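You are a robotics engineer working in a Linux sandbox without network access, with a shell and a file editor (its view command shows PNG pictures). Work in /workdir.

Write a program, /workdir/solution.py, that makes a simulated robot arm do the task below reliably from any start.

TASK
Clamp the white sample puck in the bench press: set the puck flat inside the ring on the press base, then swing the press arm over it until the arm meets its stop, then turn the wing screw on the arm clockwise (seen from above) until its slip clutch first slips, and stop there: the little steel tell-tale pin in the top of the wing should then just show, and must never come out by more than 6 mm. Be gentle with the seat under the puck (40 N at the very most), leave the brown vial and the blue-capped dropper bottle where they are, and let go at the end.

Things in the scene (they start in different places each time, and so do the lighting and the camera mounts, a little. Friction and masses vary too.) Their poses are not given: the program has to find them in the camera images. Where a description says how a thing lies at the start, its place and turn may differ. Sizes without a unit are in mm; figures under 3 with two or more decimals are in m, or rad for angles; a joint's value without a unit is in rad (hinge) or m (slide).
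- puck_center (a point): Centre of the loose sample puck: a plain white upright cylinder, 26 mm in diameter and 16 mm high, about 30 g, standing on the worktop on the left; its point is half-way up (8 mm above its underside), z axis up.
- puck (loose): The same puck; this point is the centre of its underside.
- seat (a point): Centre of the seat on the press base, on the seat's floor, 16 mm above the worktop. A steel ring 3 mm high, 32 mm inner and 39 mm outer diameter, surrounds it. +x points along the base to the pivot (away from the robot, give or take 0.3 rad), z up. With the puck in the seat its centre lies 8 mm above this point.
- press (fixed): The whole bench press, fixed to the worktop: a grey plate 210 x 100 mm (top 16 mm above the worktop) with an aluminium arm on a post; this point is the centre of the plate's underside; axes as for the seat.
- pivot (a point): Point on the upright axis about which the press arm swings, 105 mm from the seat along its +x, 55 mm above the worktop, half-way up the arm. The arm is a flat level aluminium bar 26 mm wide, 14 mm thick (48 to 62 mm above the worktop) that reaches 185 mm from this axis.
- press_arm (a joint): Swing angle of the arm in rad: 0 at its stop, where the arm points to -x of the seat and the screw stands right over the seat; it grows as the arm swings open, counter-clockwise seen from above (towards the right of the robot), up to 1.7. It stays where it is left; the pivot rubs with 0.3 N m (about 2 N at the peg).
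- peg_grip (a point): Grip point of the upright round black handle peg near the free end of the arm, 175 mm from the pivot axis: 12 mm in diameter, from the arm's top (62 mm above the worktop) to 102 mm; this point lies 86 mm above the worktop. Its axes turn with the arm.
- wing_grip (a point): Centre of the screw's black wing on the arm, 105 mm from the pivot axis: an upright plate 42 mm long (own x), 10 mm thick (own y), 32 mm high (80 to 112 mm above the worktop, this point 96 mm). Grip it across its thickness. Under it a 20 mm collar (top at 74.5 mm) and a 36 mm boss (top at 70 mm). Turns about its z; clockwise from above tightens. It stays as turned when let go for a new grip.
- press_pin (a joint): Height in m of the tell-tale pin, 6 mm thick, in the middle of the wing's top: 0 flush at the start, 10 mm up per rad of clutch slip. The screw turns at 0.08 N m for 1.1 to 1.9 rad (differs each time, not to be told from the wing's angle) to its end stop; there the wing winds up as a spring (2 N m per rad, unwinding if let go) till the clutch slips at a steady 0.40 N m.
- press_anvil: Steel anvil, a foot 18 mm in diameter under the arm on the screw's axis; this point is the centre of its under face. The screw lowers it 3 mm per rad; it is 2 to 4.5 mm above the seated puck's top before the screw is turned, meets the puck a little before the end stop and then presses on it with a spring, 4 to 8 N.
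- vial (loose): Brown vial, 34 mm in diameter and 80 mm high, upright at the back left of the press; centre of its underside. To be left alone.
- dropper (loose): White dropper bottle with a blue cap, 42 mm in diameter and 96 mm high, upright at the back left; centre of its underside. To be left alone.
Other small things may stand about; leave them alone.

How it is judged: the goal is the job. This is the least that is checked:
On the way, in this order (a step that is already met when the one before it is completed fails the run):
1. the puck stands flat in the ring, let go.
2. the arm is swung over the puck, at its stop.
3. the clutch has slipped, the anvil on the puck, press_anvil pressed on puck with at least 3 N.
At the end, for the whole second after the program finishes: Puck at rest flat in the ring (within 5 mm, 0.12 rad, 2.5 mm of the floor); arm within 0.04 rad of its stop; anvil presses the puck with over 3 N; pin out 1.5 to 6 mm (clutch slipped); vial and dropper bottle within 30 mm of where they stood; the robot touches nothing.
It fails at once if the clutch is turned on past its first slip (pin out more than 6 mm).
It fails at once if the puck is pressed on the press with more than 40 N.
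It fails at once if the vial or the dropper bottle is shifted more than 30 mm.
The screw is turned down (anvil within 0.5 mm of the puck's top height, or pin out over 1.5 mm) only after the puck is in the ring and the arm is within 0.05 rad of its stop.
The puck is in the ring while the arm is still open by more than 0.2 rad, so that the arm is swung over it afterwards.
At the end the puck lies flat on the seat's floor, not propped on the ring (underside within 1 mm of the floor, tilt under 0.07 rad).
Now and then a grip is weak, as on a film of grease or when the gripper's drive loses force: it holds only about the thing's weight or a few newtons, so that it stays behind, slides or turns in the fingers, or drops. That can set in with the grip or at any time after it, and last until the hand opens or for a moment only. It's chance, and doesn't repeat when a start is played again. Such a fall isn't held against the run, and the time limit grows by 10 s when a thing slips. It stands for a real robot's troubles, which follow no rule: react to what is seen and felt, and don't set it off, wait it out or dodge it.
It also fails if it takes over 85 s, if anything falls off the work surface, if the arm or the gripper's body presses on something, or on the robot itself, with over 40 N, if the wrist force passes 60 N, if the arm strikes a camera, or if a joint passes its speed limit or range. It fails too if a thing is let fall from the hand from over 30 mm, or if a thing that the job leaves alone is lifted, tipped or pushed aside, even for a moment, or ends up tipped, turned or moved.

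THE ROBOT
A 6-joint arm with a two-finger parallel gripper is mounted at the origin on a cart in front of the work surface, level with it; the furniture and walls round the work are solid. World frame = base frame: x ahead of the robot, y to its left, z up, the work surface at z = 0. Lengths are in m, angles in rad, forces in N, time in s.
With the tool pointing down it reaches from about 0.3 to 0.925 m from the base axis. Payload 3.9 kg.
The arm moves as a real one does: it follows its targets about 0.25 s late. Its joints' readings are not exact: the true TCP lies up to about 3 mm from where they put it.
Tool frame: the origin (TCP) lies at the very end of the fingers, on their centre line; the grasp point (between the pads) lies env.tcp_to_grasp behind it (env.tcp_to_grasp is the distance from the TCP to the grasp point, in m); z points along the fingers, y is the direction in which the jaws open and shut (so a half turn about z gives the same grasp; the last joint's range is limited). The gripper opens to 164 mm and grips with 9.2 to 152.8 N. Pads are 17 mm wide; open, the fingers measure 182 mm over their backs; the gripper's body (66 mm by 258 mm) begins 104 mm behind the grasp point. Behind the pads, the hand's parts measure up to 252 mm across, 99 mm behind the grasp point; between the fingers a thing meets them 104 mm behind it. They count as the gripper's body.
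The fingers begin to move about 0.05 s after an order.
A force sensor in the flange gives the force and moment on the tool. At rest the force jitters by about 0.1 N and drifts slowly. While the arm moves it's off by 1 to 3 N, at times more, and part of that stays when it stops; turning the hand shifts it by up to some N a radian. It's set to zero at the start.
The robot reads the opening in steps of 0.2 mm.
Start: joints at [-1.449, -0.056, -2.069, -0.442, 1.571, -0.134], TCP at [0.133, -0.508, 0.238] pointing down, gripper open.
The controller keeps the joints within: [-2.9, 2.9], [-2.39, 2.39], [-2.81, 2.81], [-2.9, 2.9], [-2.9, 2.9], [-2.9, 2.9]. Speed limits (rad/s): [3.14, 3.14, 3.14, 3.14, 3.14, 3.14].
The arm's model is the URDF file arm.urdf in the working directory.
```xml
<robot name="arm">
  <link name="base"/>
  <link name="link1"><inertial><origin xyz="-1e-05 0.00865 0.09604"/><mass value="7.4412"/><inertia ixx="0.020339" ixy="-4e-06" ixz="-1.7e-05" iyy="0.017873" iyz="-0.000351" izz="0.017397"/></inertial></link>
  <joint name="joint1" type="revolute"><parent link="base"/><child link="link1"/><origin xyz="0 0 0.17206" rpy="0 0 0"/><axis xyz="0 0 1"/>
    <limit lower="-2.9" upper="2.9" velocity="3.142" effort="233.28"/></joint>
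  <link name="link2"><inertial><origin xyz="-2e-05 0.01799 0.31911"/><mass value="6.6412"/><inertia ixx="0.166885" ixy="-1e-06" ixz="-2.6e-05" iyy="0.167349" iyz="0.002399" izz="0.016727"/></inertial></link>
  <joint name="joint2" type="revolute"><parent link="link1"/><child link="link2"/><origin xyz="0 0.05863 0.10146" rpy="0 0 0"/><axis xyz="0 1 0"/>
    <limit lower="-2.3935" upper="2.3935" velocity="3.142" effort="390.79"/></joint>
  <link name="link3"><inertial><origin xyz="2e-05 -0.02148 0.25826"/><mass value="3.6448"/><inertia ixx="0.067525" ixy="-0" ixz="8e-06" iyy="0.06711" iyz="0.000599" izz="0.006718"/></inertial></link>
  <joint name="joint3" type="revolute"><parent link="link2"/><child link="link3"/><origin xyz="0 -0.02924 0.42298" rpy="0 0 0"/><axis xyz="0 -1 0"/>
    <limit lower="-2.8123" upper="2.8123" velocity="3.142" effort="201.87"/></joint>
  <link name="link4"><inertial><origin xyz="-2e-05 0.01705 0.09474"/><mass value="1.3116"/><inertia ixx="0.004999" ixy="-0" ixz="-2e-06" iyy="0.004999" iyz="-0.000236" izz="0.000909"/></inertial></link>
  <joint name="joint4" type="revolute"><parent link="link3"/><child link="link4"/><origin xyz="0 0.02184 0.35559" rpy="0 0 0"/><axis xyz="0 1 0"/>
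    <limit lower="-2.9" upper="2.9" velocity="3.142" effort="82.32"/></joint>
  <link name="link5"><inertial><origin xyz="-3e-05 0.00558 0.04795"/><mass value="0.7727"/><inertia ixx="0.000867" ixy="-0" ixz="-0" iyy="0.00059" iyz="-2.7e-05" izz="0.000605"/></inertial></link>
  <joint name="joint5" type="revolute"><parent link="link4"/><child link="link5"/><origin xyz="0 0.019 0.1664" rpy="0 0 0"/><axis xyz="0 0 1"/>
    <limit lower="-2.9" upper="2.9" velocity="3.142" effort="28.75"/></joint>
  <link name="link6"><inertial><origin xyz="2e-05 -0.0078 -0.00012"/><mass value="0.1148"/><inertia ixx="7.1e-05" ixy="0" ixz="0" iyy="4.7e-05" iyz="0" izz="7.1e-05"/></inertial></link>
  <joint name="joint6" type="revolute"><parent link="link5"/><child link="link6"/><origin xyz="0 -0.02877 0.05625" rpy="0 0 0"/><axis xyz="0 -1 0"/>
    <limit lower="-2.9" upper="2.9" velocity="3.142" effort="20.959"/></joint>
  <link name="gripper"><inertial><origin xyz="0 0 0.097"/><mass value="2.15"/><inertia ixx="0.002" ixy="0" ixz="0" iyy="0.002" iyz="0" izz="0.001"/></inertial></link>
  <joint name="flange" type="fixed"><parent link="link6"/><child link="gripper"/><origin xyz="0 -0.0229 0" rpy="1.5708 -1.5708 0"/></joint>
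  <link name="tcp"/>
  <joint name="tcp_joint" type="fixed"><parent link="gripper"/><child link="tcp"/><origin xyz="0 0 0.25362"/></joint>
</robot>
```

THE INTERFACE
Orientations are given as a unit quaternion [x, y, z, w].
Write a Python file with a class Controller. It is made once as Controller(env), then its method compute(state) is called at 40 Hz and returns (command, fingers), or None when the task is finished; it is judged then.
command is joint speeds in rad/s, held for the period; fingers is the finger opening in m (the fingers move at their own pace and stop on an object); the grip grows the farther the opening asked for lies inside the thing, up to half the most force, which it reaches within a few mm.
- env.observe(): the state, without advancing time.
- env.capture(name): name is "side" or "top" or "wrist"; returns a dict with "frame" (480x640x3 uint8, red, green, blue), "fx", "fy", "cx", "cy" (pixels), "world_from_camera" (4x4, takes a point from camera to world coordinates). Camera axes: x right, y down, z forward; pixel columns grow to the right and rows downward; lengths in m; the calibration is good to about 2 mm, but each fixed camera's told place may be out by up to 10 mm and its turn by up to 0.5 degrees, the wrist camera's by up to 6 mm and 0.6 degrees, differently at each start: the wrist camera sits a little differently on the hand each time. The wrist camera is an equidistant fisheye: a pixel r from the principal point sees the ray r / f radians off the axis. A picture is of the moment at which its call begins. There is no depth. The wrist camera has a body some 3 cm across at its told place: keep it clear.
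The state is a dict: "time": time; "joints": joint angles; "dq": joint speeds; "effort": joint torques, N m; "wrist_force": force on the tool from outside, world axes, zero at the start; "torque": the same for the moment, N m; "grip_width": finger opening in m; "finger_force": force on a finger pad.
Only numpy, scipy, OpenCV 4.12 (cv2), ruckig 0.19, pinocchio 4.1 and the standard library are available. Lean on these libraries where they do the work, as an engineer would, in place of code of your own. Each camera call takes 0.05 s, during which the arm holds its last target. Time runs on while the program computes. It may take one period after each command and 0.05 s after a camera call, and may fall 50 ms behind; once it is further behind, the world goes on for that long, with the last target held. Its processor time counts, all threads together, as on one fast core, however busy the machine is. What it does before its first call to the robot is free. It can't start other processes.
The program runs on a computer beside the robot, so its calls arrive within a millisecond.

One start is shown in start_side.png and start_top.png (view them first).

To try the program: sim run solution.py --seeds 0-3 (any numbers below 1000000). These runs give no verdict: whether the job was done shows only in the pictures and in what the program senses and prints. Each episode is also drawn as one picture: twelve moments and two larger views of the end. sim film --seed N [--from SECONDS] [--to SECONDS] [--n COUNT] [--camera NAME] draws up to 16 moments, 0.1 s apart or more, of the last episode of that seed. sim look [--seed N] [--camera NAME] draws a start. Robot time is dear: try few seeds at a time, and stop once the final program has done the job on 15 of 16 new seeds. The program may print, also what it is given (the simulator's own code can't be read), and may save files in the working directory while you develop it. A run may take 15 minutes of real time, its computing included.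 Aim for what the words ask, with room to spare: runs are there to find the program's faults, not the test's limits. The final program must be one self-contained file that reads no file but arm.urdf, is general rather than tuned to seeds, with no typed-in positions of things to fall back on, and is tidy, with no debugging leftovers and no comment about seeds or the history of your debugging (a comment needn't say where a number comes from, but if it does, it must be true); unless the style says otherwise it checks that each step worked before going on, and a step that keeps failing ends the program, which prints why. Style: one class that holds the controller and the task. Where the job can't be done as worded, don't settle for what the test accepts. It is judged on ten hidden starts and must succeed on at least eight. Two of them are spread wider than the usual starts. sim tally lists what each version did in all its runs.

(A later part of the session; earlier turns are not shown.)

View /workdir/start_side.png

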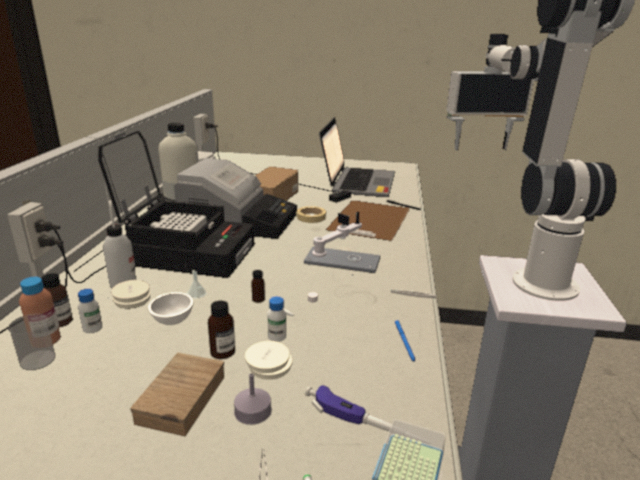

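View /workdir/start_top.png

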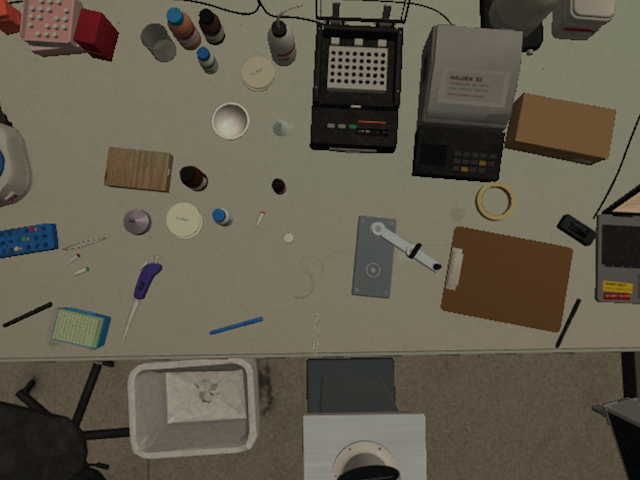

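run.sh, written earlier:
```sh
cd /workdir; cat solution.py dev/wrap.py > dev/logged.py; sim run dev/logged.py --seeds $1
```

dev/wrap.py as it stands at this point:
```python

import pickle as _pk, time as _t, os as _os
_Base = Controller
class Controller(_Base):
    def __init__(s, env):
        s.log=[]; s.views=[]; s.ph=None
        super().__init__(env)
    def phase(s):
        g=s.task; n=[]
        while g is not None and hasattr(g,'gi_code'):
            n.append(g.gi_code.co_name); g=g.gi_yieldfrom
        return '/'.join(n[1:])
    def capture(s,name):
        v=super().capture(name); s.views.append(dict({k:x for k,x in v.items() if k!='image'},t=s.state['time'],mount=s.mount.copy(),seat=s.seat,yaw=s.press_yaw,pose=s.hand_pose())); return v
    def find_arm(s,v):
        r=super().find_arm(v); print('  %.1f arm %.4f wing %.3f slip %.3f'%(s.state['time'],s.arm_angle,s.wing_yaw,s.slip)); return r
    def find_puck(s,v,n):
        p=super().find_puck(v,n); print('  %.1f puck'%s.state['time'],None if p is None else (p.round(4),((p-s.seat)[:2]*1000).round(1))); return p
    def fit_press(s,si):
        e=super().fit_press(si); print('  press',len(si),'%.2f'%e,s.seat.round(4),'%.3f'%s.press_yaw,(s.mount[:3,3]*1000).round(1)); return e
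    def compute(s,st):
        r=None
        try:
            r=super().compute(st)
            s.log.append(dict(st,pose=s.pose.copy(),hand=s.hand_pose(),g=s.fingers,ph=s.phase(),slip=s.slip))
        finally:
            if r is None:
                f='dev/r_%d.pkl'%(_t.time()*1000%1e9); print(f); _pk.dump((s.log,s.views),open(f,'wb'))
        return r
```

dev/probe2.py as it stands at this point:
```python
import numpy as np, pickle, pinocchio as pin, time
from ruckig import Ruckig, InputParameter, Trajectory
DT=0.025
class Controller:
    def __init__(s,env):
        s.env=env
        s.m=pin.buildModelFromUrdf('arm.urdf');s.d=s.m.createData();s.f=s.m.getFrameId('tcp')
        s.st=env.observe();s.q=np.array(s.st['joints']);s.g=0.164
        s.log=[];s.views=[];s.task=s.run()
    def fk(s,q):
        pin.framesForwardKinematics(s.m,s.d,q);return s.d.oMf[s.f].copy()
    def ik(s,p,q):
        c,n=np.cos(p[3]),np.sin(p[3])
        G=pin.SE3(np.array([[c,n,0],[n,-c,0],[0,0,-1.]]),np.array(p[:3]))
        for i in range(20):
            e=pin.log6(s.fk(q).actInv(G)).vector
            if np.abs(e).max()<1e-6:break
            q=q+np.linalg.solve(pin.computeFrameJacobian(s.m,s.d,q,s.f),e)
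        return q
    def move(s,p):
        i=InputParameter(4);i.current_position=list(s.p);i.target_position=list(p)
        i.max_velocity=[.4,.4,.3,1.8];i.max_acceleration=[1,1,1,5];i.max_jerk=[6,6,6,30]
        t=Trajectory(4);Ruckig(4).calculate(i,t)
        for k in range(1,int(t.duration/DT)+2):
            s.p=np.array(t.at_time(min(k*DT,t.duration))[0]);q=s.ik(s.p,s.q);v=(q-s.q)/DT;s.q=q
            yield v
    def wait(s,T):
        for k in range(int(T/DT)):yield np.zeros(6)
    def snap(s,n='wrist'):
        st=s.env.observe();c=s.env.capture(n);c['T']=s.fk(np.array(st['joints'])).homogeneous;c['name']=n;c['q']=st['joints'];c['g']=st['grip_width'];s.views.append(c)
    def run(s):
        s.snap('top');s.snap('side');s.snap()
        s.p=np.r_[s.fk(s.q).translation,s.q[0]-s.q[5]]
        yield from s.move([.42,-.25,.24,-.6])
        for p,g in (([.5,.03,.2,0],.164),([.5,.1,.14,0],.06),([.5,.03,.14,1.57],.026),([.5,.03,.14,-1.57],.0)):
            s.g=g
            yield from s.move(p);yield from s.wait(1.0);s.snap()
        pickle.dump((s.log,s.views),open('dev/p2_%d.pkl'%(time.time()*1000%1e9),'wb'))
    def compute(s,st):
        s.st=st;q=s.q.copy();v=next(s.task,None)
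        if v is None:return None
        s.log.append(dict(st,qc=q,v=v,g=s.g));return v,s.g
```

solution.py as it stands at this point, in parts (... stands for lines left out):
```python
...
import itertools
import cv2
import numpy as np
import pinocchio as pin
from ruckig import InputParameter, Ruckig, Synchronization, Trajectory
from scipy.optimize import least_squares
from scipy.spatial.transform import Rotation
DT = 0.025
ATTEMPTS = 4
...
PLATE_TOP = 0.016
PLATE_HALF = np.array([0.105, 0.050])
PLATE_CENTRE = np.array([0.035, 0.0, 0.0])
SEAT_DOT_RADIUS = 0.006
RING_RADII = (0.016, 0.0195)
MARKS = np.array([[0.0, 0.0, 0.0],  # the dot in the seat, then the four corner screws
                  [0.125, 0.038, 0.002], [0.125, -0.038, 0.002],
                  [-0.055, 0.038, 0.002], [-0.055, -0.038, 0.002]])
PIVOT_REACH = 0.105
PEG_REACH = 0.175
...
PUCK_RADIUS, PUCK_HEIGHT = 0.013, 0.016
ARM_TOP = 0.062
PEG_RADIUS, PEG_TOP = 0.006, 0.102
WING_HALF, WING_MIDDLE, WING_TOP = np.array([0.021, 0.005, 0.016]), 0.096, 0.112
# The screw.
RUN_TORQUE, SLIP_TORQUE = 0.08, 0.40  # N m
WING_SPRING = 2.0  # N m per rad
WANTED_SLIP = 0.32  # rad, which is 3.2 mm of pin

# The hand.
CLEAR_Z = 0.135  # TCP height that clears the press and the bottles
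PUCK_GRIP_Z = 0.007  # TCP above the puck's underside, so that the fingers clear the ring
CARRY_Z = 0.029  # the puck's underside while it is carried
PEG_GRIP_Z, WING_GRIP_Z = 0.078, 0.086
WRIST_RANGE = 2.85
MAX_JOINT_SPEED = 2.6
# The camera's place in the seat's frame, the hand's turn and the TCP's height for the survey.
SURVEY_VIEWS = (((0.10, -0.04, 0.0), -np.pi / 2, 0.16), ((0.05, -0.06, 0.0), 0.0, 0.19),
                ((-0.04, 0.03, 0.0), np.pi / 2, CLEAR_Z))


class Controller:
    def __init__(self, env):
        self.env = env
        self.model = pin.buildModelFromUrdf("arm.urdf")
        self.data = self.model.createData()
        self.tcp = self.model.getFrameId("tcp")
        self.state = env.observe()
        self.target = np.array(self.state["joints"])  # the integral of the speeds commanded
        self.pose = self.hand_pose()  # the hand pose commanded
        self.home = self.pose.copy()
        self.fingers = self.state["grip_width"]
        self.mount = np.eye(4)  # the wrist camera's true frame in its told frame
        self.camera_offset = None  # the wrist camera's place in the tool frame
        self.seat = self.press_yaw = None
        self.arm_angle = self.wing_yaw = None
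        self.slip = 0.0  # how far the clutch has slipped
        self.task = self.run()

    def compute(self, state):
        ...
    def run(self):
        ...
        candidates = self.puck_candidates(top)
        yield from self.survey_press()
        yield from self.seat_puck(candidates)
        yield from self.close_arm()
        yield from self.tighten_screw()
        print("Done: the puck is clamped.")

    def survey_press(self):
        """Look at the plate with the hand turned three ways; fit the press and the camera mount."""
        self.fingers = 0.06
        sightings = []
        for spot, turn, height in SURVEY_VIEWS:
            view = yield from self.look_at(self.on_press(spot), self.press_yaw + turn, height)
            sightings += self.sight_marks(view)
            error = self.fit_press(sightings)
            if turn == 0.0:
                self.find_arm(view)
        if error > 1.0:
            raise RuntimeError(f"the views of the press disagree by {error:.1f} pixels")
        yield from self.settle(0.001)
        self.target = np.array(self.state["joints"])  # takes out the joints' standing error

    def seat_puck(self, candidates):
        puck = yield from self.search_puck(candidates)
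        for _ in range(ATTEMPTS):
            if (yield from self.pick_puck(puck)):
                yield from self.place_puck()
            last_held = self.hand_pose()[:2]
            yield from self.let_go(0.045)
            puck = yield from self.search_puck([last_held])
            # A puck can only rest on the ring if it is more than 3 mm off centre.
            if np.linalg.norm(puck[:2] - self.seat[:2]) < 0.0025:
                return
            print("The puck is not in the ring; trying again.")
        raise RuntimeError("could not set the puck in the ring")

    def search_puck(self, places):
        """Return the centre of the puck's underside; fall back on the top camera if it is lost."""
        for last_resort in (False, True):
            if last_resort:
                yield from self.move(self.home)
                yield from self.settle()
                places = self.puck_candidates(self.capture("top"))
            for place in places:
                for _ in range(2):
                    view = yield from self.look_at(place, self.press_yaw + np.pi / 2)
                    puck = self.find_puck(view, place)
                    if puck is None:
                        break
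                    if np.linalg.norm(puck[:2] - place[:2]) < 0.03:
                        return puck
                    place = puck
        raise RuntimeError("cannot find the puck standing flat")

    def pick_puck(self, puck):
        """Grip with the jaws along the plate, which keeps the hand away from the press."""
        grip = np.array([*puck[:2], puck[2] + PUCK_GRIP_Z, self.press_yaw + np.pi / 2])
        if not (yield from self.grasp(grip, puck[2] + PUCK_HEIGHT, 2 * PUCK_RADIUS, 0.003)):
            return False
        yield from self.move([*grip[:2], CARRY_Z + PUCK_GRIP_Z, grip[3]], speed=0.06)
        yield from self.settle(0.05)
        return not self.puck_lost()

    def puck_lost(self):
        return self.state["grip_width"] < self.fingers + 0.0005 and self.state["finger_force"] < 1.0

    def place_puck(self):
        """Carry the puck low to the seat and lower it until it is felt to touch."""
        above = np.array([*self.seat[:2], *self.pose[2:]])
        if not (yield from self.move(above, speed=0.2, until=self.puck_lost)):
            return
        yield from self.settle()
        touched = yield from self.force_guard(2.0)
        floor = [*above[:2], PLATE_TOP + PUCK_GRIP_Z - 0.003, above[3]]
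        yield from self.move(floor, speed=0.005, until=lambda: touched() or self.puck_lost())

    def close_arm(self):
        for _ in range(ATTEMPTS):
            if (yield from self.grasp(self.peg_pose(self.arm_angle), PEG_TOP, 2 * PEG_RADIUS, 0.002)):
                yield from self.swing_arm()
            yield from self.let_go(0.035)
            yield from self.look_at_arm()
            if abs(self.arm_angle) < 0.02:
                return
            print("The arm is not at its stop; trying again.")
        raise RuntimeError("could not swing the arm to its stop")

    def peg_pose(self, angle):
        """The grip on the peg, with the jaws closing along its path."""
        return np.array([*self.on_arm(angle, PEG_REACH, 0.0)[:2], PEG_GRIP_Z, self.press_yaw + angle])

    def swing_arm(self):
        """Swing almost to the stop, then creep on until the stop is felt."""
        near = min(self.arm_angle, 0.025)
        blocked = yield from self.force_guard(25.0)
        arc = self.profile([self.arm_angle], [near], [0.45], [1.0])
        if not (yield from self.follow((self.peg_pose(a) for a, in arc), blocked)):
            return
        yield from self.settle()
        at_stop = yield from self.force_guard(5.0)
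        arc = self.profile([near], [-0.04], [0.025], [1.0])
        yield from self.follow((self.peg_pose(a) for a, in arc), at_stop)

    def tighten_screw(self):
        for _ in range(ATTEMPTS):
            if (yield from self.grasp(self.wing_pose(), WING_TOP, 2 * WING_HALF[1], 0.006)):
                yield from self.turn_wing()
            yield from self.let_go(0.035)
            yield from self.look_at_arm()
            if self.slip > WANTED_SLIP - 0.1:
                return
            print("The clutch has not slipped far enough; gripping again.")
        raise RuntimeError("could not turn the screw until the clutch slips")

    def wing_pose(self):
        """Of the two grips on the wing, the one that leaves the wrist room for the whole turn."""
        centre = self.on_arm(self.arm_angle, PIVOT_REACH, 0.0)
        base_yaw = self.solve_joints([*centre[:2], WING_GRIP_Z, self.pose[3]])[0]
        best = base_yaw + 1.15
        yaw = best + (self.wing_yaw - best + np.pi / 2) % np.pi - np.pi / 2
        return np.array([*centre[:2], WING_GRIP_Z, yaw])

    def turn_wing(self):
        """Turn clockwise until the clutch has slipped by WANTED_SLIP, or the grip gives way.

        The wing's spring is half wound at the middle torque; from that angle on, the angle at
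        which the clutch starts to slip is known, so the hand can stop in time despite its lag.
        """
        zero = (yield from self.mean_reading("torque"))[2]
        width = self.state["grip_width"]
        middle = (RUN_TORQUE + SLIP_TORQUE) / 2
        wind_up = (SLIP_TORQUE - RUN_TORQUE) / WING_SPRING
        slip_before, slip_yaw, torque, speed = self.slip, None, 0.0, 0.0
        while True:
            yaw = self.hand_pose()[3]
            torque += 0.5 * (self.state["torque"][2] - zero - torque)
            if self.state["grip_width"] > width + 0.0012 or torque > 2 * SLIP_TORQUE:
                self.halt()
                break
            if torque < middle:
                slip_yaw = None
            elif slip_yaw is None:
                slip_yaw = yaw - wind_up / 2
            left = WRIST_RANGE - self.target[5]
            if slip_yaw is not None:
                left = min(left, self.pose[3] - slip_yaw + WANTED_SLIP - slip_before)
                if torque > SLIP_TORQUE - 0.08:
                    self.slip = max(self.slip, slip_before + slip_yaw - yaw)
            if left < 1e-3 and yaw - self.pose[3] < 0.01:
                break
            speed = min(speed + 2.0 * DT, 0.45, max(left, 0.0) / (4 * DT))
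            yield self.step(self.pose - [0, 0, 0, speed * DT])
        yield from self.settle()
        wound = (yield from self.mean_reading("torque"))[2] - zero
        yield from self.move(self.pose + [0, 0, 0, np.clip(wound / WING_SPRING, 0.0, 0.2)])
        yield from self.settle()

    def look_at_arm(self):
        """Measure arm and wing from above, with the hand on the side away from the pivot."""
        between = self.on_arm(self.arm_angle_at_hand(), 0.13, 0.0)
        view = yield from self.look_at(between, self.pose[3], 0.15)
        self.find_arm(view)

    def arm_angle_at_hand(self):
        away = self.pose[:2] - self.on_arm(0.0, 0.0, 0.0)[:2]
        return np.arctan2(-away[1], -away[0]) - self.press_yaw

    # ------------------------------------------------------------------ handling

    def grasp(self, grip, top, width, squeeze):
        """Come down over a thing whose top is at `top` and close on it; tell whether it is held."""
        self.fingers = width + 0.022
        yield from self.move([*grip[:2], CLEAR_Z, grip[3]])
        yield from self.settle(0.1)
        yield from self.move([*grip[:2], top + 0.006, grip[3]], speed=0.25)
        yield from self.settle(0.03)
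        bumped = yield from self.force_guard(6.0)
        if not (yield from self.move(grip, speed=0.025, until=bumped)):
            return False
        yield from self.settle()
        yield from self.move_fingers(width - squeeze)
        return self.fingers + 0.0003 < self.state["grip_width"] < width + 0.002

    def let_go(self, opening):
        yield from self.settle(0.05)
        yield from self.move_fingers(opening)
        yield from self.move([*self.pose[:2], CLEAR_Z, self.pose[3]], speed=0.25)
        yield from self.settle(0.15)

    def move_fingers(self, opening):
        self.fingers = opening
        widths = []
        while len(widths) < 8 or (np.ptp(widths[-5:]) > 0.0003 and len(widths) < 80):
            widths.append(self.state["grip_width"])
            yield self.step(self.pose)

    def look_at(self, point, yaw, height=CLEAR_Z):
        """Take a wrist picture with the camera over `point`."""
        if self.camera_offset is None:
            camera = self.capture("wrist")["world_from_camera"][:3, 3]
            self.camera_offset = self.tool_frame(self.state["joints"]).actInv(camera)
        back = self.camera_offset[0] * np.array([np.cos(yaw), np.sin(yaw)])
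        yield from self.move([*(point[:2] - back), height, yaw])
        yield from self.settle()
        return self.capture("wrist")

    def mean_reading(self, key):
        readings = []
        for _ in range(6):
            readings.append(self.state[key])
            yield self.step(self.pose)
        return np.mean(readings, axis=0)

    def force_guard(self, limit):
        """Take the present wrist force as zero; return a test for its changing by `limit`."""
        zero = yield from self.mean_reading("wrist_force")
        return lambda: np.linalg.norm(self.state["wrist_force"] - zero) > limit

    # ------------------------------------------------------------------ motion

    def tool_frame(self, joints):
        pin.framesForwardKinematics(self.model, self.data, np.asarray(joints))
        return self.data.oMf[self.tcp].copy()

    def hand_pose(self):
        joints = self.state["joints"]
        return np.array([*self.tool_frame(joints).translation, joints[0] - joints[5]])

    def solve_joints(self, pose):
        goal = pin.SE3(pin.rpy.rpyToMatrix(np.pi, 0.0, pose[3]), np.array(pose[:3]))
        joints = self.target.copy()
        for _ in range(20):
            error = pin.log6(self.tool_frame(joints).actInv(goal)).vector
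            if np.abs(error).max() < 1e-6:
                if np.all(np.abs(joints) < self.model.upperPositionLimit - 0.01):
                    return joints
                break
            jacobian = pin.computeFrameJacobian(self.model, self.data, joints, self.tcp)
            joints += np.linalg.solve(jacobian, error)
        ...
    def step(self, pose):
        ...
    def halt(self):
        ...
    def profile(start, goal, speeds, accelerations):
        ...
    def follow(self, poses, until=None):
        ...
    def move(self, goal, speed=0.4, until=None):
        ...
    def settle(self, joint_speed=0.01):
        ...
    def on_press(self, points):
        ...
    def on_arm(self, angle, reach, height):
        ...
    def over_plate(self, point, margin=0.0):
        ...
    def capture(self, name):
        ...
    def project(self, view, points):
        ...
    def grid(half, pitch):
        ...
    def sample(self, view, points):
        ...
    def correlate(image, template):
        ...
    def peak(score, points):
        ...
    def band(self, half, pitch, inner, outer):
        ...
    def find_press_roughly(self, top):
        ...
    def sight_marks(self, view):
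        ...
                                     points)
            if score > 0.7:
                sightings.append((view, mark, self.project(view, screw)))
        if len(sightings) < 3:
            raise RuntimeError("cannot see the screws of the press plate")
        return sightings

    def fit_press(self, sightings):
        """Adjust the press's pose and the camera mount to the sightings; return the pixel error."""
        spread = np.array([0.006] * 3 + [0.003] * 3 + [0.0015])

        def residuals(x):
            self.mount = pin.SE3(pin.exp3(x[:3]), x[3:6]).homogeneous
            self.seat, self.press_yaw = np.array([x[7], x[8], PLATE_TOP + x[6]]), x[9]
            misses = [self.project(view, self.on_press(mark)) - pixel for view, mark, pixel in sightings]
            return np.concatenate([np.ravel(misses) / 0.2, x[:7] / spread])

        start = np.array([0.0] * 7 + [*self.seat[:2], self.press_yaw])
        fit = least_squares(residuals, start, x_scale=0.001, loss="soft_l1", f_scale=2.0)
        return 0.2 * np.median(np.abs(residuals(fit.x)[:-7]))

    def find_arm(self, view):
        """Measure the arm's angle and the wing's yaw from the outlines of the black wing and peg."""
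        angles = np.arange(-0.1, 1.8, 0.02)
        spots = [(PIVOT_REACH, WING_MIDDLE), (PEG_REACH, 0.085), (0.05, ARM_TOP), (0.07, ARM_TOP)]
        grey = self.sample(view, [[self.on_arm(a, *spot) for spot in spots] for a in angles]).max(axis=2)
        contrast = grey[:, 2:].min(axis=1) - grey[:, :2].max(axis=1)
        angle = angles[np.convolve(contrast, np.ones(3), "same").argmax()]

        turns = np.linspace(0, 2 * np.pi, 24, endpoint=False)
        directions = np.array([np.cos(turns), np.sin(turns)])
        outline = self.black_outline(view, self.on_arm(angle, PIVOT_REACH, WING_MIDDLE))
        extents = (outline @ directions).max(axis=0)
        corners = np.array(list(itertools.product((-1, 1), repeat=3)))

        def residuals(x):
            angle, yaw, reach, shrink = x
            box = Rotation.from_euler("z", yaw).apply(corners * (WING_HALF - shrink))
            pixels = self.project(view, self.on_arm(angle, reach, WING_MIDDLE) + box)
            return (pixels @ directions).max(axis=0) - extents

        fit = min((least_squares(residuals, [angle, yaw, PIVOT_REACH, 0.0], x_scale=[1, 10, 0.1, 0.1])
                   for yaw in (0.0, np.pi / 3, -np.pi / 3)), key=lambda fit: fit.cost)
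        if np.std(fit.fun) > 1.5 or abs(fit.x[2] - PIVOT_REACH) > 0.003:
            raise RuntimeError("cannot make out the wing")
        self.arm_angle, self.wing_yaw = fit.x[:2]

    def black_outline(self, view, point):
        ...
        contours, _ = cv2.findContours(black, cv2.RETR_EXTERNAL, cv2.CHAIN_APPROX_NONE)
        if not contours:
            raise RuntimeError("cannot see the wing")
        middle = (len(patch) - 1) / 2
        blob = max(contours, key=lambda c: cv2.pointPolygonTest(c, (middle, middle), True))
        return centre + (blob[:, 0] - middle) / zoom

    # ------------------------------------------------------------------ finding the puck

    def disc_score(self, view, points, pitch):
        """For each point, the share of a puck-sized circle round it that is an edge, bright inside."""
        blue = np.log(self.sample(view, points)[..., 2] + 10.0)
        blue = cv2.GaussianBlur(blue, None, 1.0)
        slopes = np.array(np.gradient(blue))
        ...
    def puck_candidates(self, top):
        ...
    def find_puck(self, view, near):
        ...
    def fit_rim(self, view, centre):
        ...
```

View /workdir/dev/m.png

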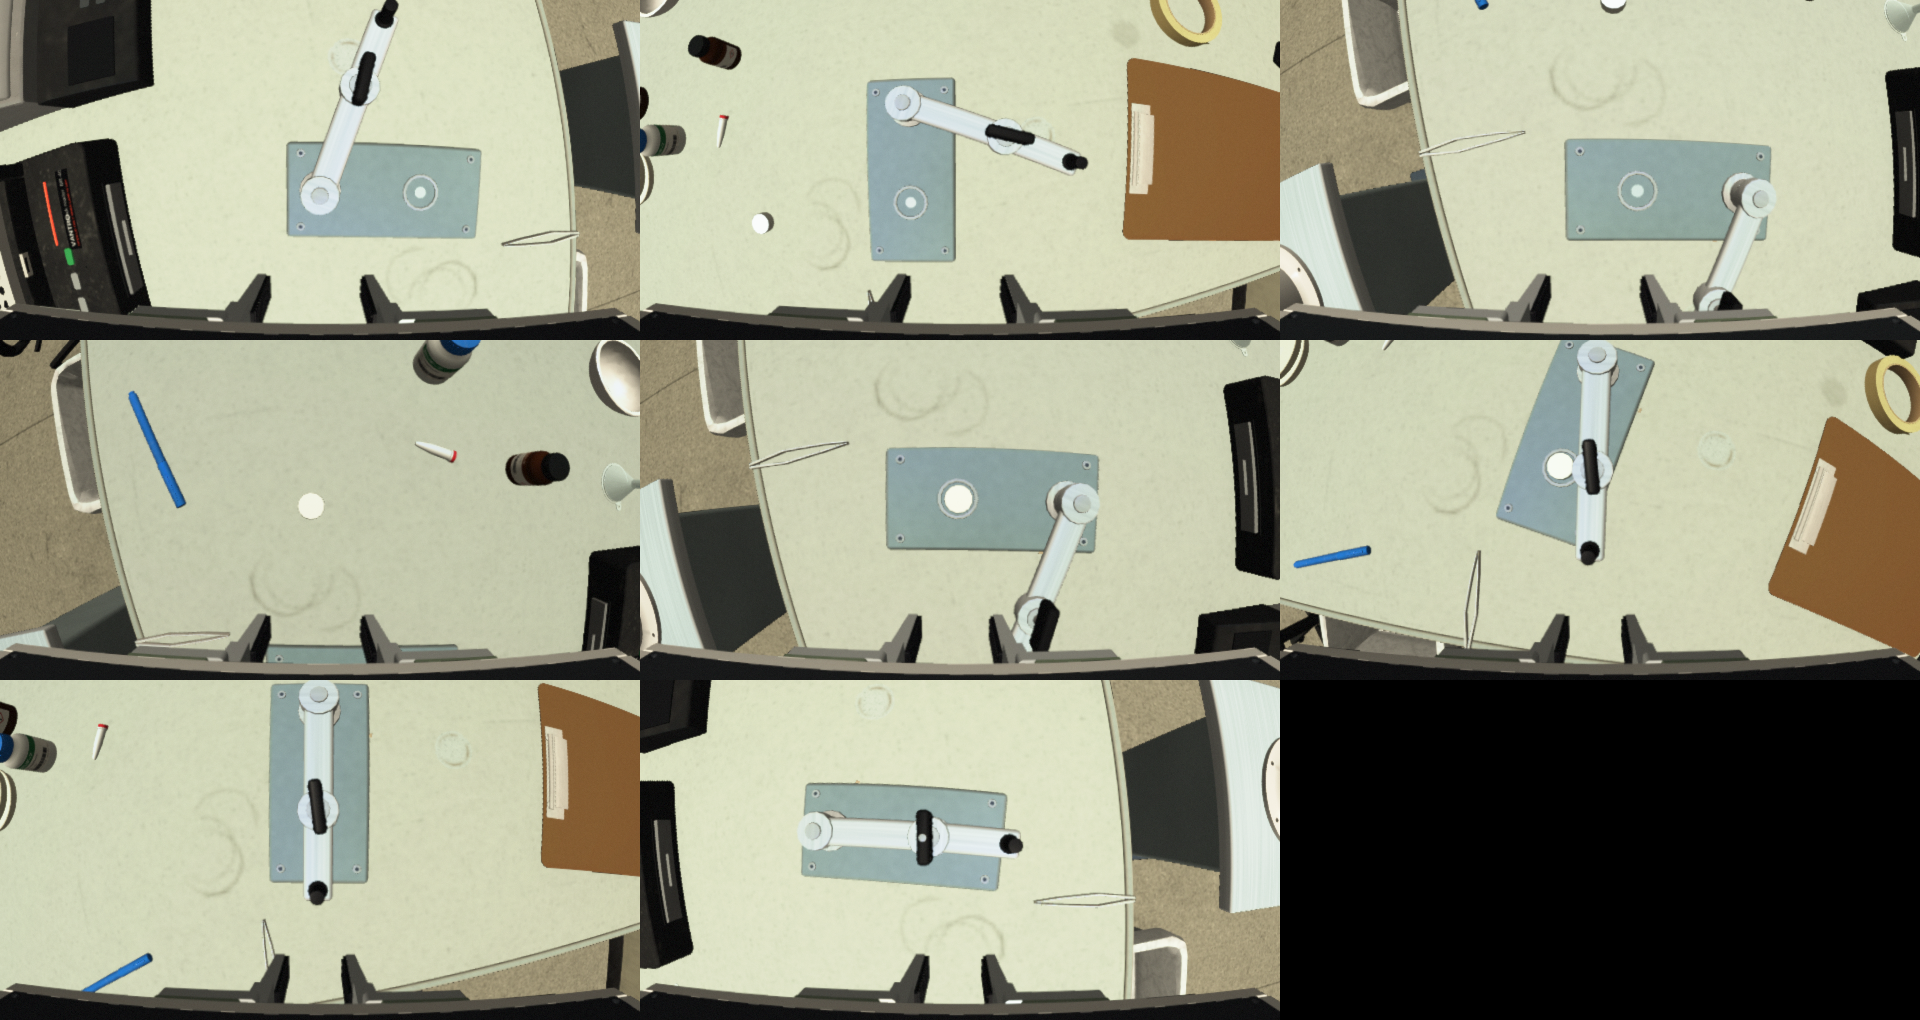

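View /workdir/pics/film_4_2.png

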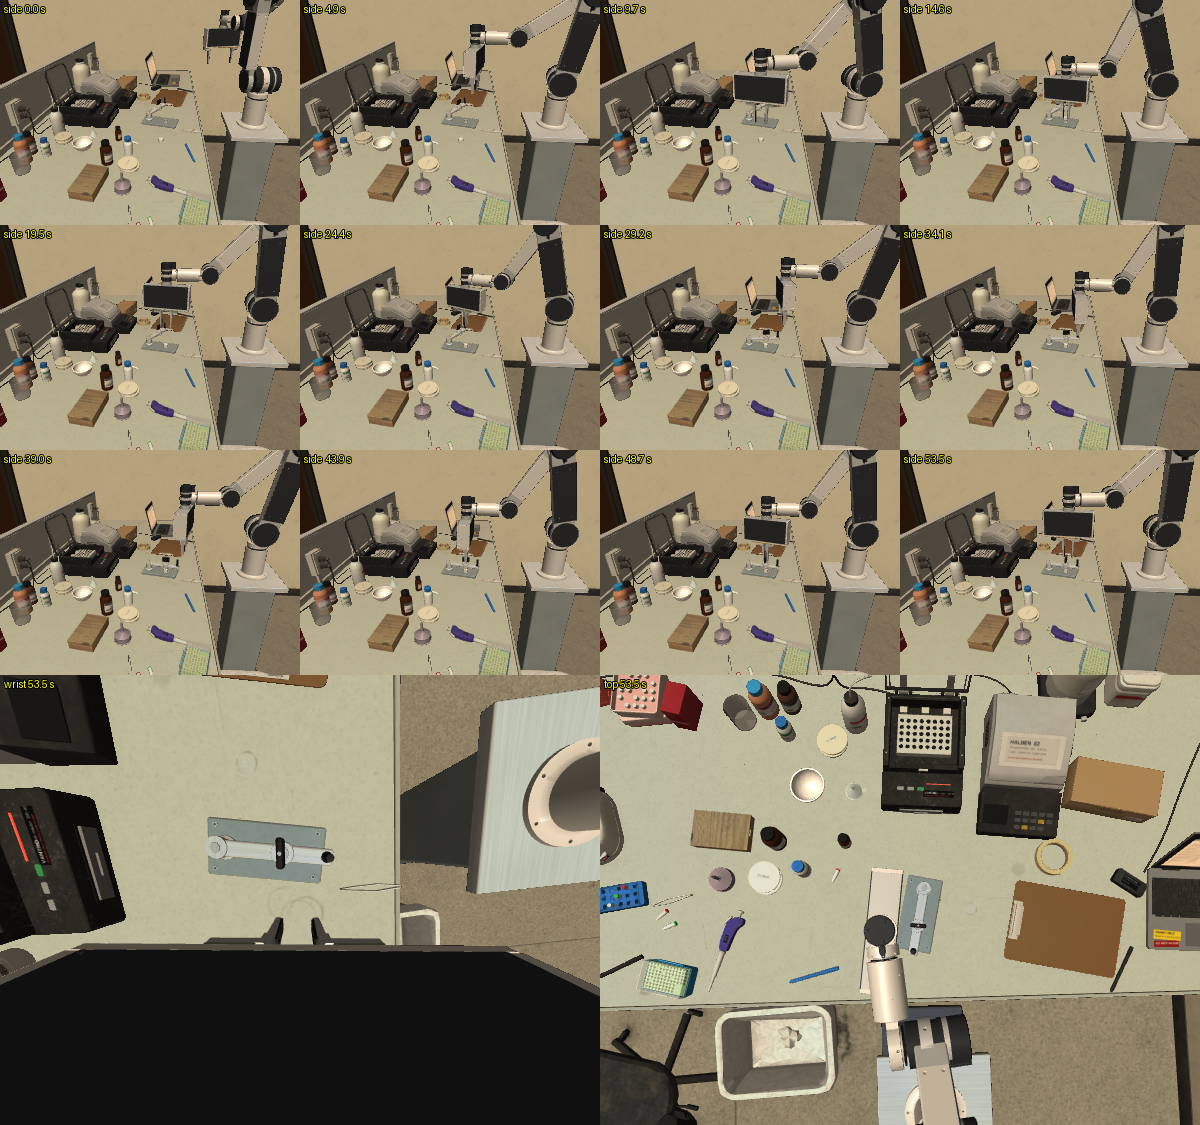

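```bash
cd /workdir; python3 - <<'E'
s=open('solution.py').read()
def R(a,b):
    global s
    assert s.count(a)==1,a
    s=s.replace(a,b)
def B(a,b,new):
    global s
    i=s.index(a);j=s.index(b,i);s=s[:i]+new+s[j:]
R("-np.pi / 2, 0.16)","-np.pi / 2, 0.27)")
R("        self.home = self.pose.copy()\n","")
R("        self.slip = 0.0  # how far the clutch has slipped\n","        self.pin_shows = False\n        self.slip = 0.0  # how far the clutch has slipped\n        self.free_torque = 0.0  # the reading about z just before the fingers last closed\n")
R("MAX_JOINT_SPEED = 2.6\n","MAX_JOINT_SPEED = 2.6\nJAW_CLEARANCE = 0.008  # between a pad and the thing, on the way in and out\n")
B("    def survey_press","    # ------------------------------------------------------------------ motion",'''    def survey_press(self):
        """Look at the plate with the hand turned three ways; fit the press and the camera mount."""
        self.fingers = 0.06
        views, sightings = [], []
        for spot, turn, height in SURVEY_VIEWS:
            view = yield from self.look_at(self.on_press(spot), self.press_yaw + turn, height)
            views.append(view)
            sightings += self.sight_marks(view)
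            error = self.fit_press(sightings)
        if error > 1.0:
            raise RuntimeError(f"the views of the press disagree by {error:.1f} pixels")
        self.arm_angle = self.find_arm_roughly(views[1])
        yield from self.settle(0.001)
        self.target = np.array(self.state["joints"])  # takes out the joints' standing error

    def seat_puck(self, candidates):
        puck, view = yield from self.search_puck(candidates)
        for _ in range(ATTEMPTS):
            on_floor = (yield from self.pick_puck(puck, view)) and (yield from self.place_puck())
            last_held = self.hand_pose()[:2]
            yield from self.let_go(2 * PUCK_RADIUS)
            puck, view = yield from self.search_puck([last_held])
            if on_floor and np.linalg.norm(puck[:2] - self.seat[:2]) < 0.0025:
                return
            print("The puck is not surely seated; gripping it again.")
        raise RuntimeError("could not set the puck flat in the ring")

    def search_puck(self, places):
        """Return the centre of the puck's underside and a picture taken from above it.

        If it is at none of the places, the arm moves aside and the top camera names new ones.
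        """
        for ask_top_camera in (False, True):
            if ask_top_camera:
                yield from self.move([*self.on_press([0.0, -0.3, 0.0])[:2], 0.25, self.press_yaw])
                yield from self.settle(0.1)
                places = self.puck_candidates(self.capture("top"))
            for place in places:
                for _ in range(2):
                    view = yield from self.look_at(place, self.press_yaw + np.pi / 2)
                    puck = self.find_puck(view, place)
                    if puck is None:
                        break
                    if np.linalg.norm(puck[:2] - place[:2]) < 0.03:
                        return puck, view
                    place = puck
        raise RuntimeError("cannot find the puck standing flat")

    def pick_puck(self, puck, view):
        grip = np.array([*puck[:2], puck[2] + PUCK_GRIP_Z, self.free_grip_yaw(view, puck)])
        if not (yield from self.grasp(grip, puck[2] + PUCK_HEIGHT, 2 * PUCK_RADIUS, 0.003)):
            return False
        yield from self.move([*grip[:2], CARRY_Z + PUCK_GRIP_Z, grip[3]], speed=0.06)
        yield from self.settle(0.05)
        return not self.puck_lost()

    def puck_lost(self):
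        return self.state["grip_width"] < self.fingers + 0.0005 and self.state["finger_force"] < 1.0

    def place_puck(self):
        """Carry the puck low to the seat and lower it; tell whether it touched at floor height."""
        above = np.array([*self.seat[:2], self.pose[2], self.press_yaw + np.pi / 2])
        if not (yield from self.move(above, speed=0.2, until=self.puck_lost)):
            return False
        yield from self.settle()
        touched = yield from self.force_guard(2.5)
        floor = PLATE_TOP + PUCK_GRIP_Z
        lowered = yield from self.move([*above[:2], floor - 0.004, above[3]], speed=0.005,
                                       until=lambda: touched() or self.puck_lost())
        return not lowered and not self.puck_lost() and self.pose[2] < floor + 0.0015

    def close_arm(self):
        yield from self.look_at_arm(self.press_yaw + self.arm_angle)
        for _ in range(ATTEMPTS):
            grip = self.peg_pose(self.arm_angle)
            if (yield from self.grasp(grip, PEG_TOP, 2 * PEG_RADIUS, 0.002)):
                yield from self.swing_arm()
            yield from self.let_go(2 * PEG_RADIUS)
            yield from self.look_at_arm(self.pose[3])
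            if self.arm_angle < ARM_TOLERANCE:
                return
            print("The arm is not at its stop; gripping it again.")
        raise RuntimeError("could not swing the arm to its stop")

    def peg_pose(self, angle):
        """The grip on the peg, with the jaws closing along its path."""
        x, y, _ = self.on_arm(angle, PEG_REACH, 0.0)
        return np.array([x, y, PEG_GRIP_Z, self.press_yaw + angle])

    def swing_arm(self):
        """Swing almost to the stop, then creep on until the stop is felt.

        The peg is given a little play, so that hand and pivot cannot strain against each other.
        """
        yield from self.move_fingers(2 * PEG_RADIUS + 0.0005)
        near = min(self.arm_angle, 0.02)
        for start, goal, speed, force in ((self.arm_angle, near, 0.45, 15.0), (near, -0.04, 0.025, 4.0)):
            blocked = yield from self.force_guard(force)
            arc = self.profile([start], [goal], [speed], [1.0])
            if not (yield from self.follow((self.peg_pose(angle) for angle, in arc), blocked)):
                break
            yield from self.settle()
        self.arm_angle = self.pose[3] - self.press_yaw

    def tighten_screw(self):
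        for _ in range(ATTEMPTS):
            if (yield from self.grasp(self.wing_pose(), WING_TOP, 2 * WING_HALF[1], 0.006)):
                yield from self.turn_wing()
            yield from self.let_go(2 * WING_HALF[1])
            yield from self.look_at_arm(self.pose[3])
            pin_shows = self.pin_shows
            if self.arm_angle > ARM_TOLERANCE:
                print("The arm has come off its stop; closing it again.")
                yield from self.close_arm()
            if self.slip > ENOUGH_SLIP:
                if not pin_shows:
                    raise RuntimeError("the clutch was felt to slip, but the pin does not show")
                return
            print("The clutch has not slipped far enough; gripping the wing again.")
        raise RuntimeError("could not turn the screw until the clutch slips")

    def wing_pose(self):
        """Of the two grips on the wing, the one that leaves the wrist room for the whole turn."""
        x, y, _ = self.on_arm(max(self.arm_angle, 0.0), PIVOT_REACH, 0.0)
        base_yaw = self.solve_joints([x, y, WING_GRIP_Z, np.arctan2(y, x)])[0]
        best = base_yaw + LONGEST_TURN / 2
        return np.array([x, y, WING_GRIP_Z,
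                         best + (self.wing_yaw - best + np.pi / 2) % np.pi - np.pi / 2])

    def turn_wing(self):
        """Turn clockwise until the clutch has slipped by WANTED_SLIP, or the grip gives way.

        When the torque has risen half-way from the running torque to the slip torque, the yaw at
        which the clutch will slip is known, so the hand can stop in time despite its lag.
        """
        rise = SLIP_TORQUE - RUN_TORQUE
        running = torque = self.free_torque + RUN_TORQUE
        width = self.state["grip_width"]
        slip_before, slip_yaw, speed = self.slip, None, 0.0
        while True:
            yaw = self.hand_pose()[3]
            torque += 0.5 * (self.state["torque"][2] - torque)
            if torque - running > 2 * SLIP_TORQUE:
                raise RuntimeError("the screw is jammed")
            if self.state["grip_width"] > width + 0.0012:
                self.halt()
                break
            if torque - running < rise / 2:
                slip_yaw = None
                drift = 0.15 * speed * DT  # follows the sensor's drift, far too slowly for the spring
                running += np.clip(torque - running, -drift, drift)
            elif slip_yaw is None:
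                slip_yaw = yaw - rise / 2 / WING_SPRING
            left = WRIST_RANGE - self.target[5]
            if slip_yaw is not None:
                left = min(left, self.pose[3] - slip_yaw + WANTED_SLIP - slip_before)
                if torque - running > 0.7 * rise:
                    self.slip = max(self.slip, slip_before + slip_yaw - yaw)
            if left < 0.001 and yaw - self.pose[3] < 0.01:
                break
            speed = min(speed + 2.0 * DT, 0.45, max(left, 0.0) / (4 * DT))
            yield self.step(self.pose - [0, 0, 0, speed * DT])
        yield from self.unwind_wing()

    def unwind_wing(self):
        """Turn back until the wing's spring is slack, so that it does not snap back on release."""
        yield from self.settle(0.03)
        torque = (yield from self.mean_reading("torque"))[2] - self.free_torque
        back = np.clip(torque, 0.0, SLIP_TORQUE) / WING_SPRING
        yield from self.move(self.pose + [0, 0, 0, back])

    def look_at_arm(self, yaw):
        view = yield from self.look_at(self.on_arm(self.arm_angle, PIVOT_REACH, 0.0), yaw)
        self.find_arm(view)

    # ------------------------------------------------------------------ handling

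    def grasp(self, grip, top, width, squeeze):
        """Come down over a thing whose top is at `top` and close on it; tell whether it is held."""
        self.fingers = width + 2 * JAW_CLEARANCE
        yield from self.move([*grip[:2], CLEAR_Z, grip[3]])
        yield from self.settle(0.1)
        yield from self.move([*grip[:2], top + 0.006, grip[3]], speed=0.25)
        yield from self.settle(0.03)
        bumped = yield from self.force_guard(6.0)
        if not (yield from self.move(grip, speed=0.025, until=bumped)):
            return False
        yield from self.settle(0.02)
        self.free_torque = (yield from self.mean_reading("torque"))[2]
        yield from self.move_fingers(width - squeeze)
        return self.fingers + 0.0003 < self.state["grip_width"] < width + 0.002

    def let_go(self, width):
        """Open round a thing of this width and rise clear."""
        yield from self.settle(0.05)
        yield from self.move_fingers(width + 2 * JAW_CLEARANCE)
        yield from self.move([*self.pose[:2], CLEAR_Z, self.pose[3]], speed=0.25)
        yield from self.settle(0.15)

    def move_fingers(self, opening):
        """Order an opening and wait until the fingers stand still."""
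        self.fingers = opening
        widths = []
        while len(widths) < 8 or (np.ptp(widths[-5:]) > 0.0003 and len(widths) < 80):
            widths.append(self.state["grip_width"])
            yield self.step(self.pose)

    def look_at(self, point, yaw, height=CLEAR_Z):
        """Take a wrist picture with the camera over `point`."""
        back = self.camera_offset * np.array([np.cos(yaw), np.sin(yaw)])
        yield from self.move([*(point[:2] - back), height, yaw])
        yield from self.settle()
        return self.capture("wrist")

    def mean_reading(self, key):
        readings = []
        for _ in range(6):
            readings.append(self.state[key])
            yield self.step(self.pose)
        return np.mean(readings, axis=0)

    def force_guard(self, limit):
        """Take the present wrist force as zero; return a test for its changing by `limit`."""
        zero = yield from self.mean_reading("wrist_force")
        return lambda: np.linalg.norm(self.state["wrist_force"] - zero) > limit

''')
R("        self.camera_offset = None  # the wrist camera's place in the tool frame\n",
'''        camera = env.capture("wrist")["world_from_camera"][:3, 3]
        self.camera_offset = self.tool_frame(self.target).actInv(camera)[0]  # along the tool's x
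''')
R("WANTED_SLIP = 0.32  # rad, which is 3.2 mm of pin\n","WANTED_SLIP, ENOUGH_SLIP = 0.32, 0.22  # rad; the pin rises 1 mm per 0.1 rad\nLONGEST_TURN = 2.4  # rad: to the end stop, winding up and slipping\nARM_TOLERANCE = 0.02  # rad from the stop\n")
B("    def find_arm(","    # ------------------------------------------------------------------ finding the puck",'''    def find_arm_roughly(self, view):
        """The angle at which the bar is seen bright, and the wing and the peg black."""
        angles = np.arange(-0.1, 1.8, 0.02)
        spots = [(PIVOT_REACH, WING_MIDDLE), (PEG_REACH, 0.085), (0.05, ARM_TOP), (0.07, ARM_TOP)]
        points = [[self.on_arm(angle, *spot) for spot in spots] for angle in angles]
        grey = self.sample(view, points).max(axis=2)
        contrast = grey[:, 2:].min(axis=1) - grey[:, :2].mean(axis=1)
        return angles[np.convolve(contrast, np.ones(3), "same").argmax()]

    def find_arm(self, view):
        """Fit the wing's outline for the arm's angle and the wing's yaw, and look for the pin."""
        rough = self.find_arm_roughly(view)
        turns = np.linspace(0, 2 * np.pi, 24, endpoint=False)
        directions = np.array([np.cos(turns), np.sin(turns)])
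        outline = self.black_outline(view, self.on_arm(rough, PIVOT_REACH, WING_MIDDLE))
        extents = (outline @ directions).max(axis=0)
        corners = np.array(list(itertools.product((-1, 1), repeat=3)))

        def residuals(x):
            angle, yaw, reach, shrink = x
            box = Rotation.from_euler("z", yaw).apply(corners * (WING_HALF - shrink))
            pixels = self.project(view, self.on_arm(angle, reach, WING_MIDDLE) + box)
            return (pixels @ directions).max(axis=0) - extents

        fits = [least_squares(residuals, [rough, yaw, PIVOT_REACH, 0.0], x_scale=[1, 10, 0.1, 0.1])
                for yaw in (0.0, np.pi / 3, -np.pi / 3)]
        fit = min(fits, key=lambda fit: fit.cost)
        self.arm_angle, self.wing_yaw, reach, _ = fit.x
        if np.std(fit.fun) > 1.5 or abs(reach - PIVOT_REACH) > 0.004:
            raise RuntimeError("cannot make out the wing")
        along = np.outer([0.0, -0.01, 0.01], [np.cos(self.wing_yaw), np.sin(self.wing_yaw), 0.0])
        middle, *beside = self.sample(view, [self.on_arm(self.arm_angle, reach, WING_TOP) + along])[0]
        self.pin_shows = middle.mean() > np.mean(beside) + 30

    def black_outline(self, view, point):
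        """The outline, in pixels, of the black blobs that lie at or right next to a world point."""
        zoom, half = 3, 60
        centre = self.project(view, point)
        patch = cv2.getRectSubPix(view["image"].max(axis=2), (2 * half + 1,) * 2, tuple(centre))
        patch = cv2.resize(patch, None, fx=zoom, fy=zoom, interpolation=cv2.INTER_LINEAR)
        black = np.uint8(patch < 0.45 * np.percentile(patch, 90))
        black = cv2.morphologyEx(black, cv2.MORPH_OPEN,
                                 cv2.getStructuringElement(cv2.MORPH_ELLIPSE, (5 * zoom,) * 2))
        contours, _ = cv2.findContours(black, cv2.RETR_EXTERNAL, cv2.CHAIN_APPROX_NONE)
        middle = (len(patch) - 1) / 2
        blobs = [blob[:, 0] for blob in contours
                 if cv2.pointPolygonTest(blob, (middle, middle), True) > -14 * zoom]
        if not blobs:
            raise RuntimeError("cannot see the wing")
        return centre + (np.vstack(blobs) - middle) / zoom

''')
s+='''
    def free_grip_yaw(self, view, puck):
        """The yaw that sets the fingers on bare worktop, with the jaws along the plate if it can."""
        along_plate = self.press_yaw + np.pi / 2
        if puck[2] > 0.0:
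            return along_plate
        bare = np.median(self.sample(view, puck + self.grid(0.05, 0.002)), axis=(0, 1))
        finger = self.grid(0.012, 0.001).reshape(-1, 3) + [0.0, PUCK_RADIUS + 0.015, 0.004]
        fingers = np.vstack([finger, finger * [1, -1, 1]])
        turns = np.linspace(-np.pi / 2, np.pi / 2, 13)
        points = [puck + Rotation.from_euler("z", along_plate + turn).apply(fingers) for turn in turns]
        contrast = np.abs(self.sample(view, points) / bare - 1).max(axis=2)
        clutter = np.mean(contrast > 0.12, axis=1)
        return along_plate + turns[np.argmin(clutter + 0.01 * np.abs(turns))]
'''
open('solution.py','w').write(s)

w=open('dev/wrap.py').read()
w=w.replace("slip %.3f'%(s.state['time'],s.arm_angle,s.wing_yaw,s.slip))","slip %.3f pin %d'%(s.state['time'],s.arm_angle,s.wing_yaw,s.slip,s.pin_shows))")
w=w.replace("    def fit_press","""    def run(s):
        yield from super().run()
        c=s.on_arm(s.arm_angle,PIVOT_REACH,WING_TOP); yaw=s.pose[3]; side=np.array([-np.sin(yaw),np.cos(yaw),0]); obs=[]
        for k in (1,-1):
            v=yield from s.look_at(c+0.13*k*side+0.02*np.array([np.cos(yaw),np.sin(yaw),0]),yaw); v['oblique']=1
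    def fit_press""")
w=w.replace("print('  press'","len(si)>10 and print('  press'")
open('dev/wrap.py','w').write(w)
E
bash dev/run.sh 0,1,8,10 || bash dev/run.sh 8-10
```

```text
seed 0: ran (50.78 s)
  peaks (forces smoothed over 0.04 s; joint_speed as a share of its limit): {'wrist_N': 24.21, 'joint_speed': 0.63}
  printed:
      press 12 0.04 [0.5801 0.0286 0.0161] -0.248 [-1.1 -1.4  0.2]
      8.4 puck (array([0.5839, 0.3239, 0.    ]), array([  3.9, 295.4]))
      20.8 puck (array([0.5812, 0.0283, 0.016 ]), array([ 1.1, -0.3]))
      22.1 arm 1.3274 wing -0.040 slip 0.000 pin 0
      33.6 arm 0.0003 wing -1.365 slip 0.000 pin 0
      46.4 arm 0.0033 wing 0.311 slip 0.310 pin 1
    Done: the puck is clamped.
    dev/r_216622525.pkl
seed 1: ran (50.63 s, 0.06 s of it while the program computed)
  peaks (forces smoothed over 0.04 s; joint_speed as a share of its limit): {'wrist_N': 22.25, 'joint_speed': 0.64}
  printed:
      press 14 0.04 [0.5661 0.1304 0.0159] 0.172 [ 4.6 -0.3 -0.3]
      8.5 puck (array([0.5198, 0.2433, 0.    ]), array([-46.3, 112.9]))
      20.1 puck (array([0.567 , 0.1304, 0.016 ]), array([0.9, 0. ]))
      21.5 arm 1.1239 wing 0.017 slip 0.000 pin 0
      32.7 arm -0.0036 wing 2.035 slip 0.000 pin 0
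      46.3 arm -0.0034 wing 0.144 slip 0.311 pin 1
    Done: the puck is clamped.
    dev/r_216616629.pkl
seed 8: ran (50.13 s, 0.05 s of it while the program computed)
  peaks (forces smoothed over 0.04 s; joint_speed as a share of its limit): {'wrist_N': 8.91, 'joint_speed': 0.66}
  printed:
      press 14 0.05 [0.4365 0.0309 0.0161] 0.099 [2.5 0.2 0.4]
      8.0 puck (array([0.453 , 0.1411, 0.    ]), array([ 16.6, 110.3]))
      20.0 puck (array([0.4373, 0.0308, 0.016 ]), array([ 0.8, -0.1]))
      21.3 arm 1.3501 wing -1.936 slip 0.000 pin 0
      33.0 arm -0.0062 wing -0.146 slip 0.000 pin 0
      45.8 arm -0.0076 wing -2.027 slip 0.311 pin 1
    Done: the puck is clamped.
    dev/r_216619635.pkl
seed 10: ran (53.2 s)
  peaks (forces smoothed over 0.04 s; joint_speed as a share of its limit): {'wrist_N': 15.88, 'joint_speed': 0.66}
  printed:
      press 14 0.04 [ 0.4776 -0.1142  0.0153] -0.189 [ 4.1 -1.  -3.6]
      8.5 puck (array([0.5098, 0.3109, 0.    ]), array([ 32.1, 425.1]))
      21.7 puck (array([ 0.4785, -0.1145,  0.016 ]), array([ 0.9, -0.3]))
      23.0 arm 1.2075 wing 0.314 slip 0.000 pin 0
      34.4 arm -0.0022 wing 2.240 slip 0.000 pin 0
      48.8 arm -0.0003 wing 0.148 slip 0.310 pin 1
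    Done: the puck is clamped.
    dev/r_216623365.pkl
seed 0 drawn, picture: /workdir/pics/film_8_0.png
seed 1 drawn, picture: /workdir/pics/film_8_1.png
seed 8 drawn, picture: /workdir/pics/film_8_8.png
seed 10 drawn, picture: /workdir/pics/film_8_10.png
4 run
```

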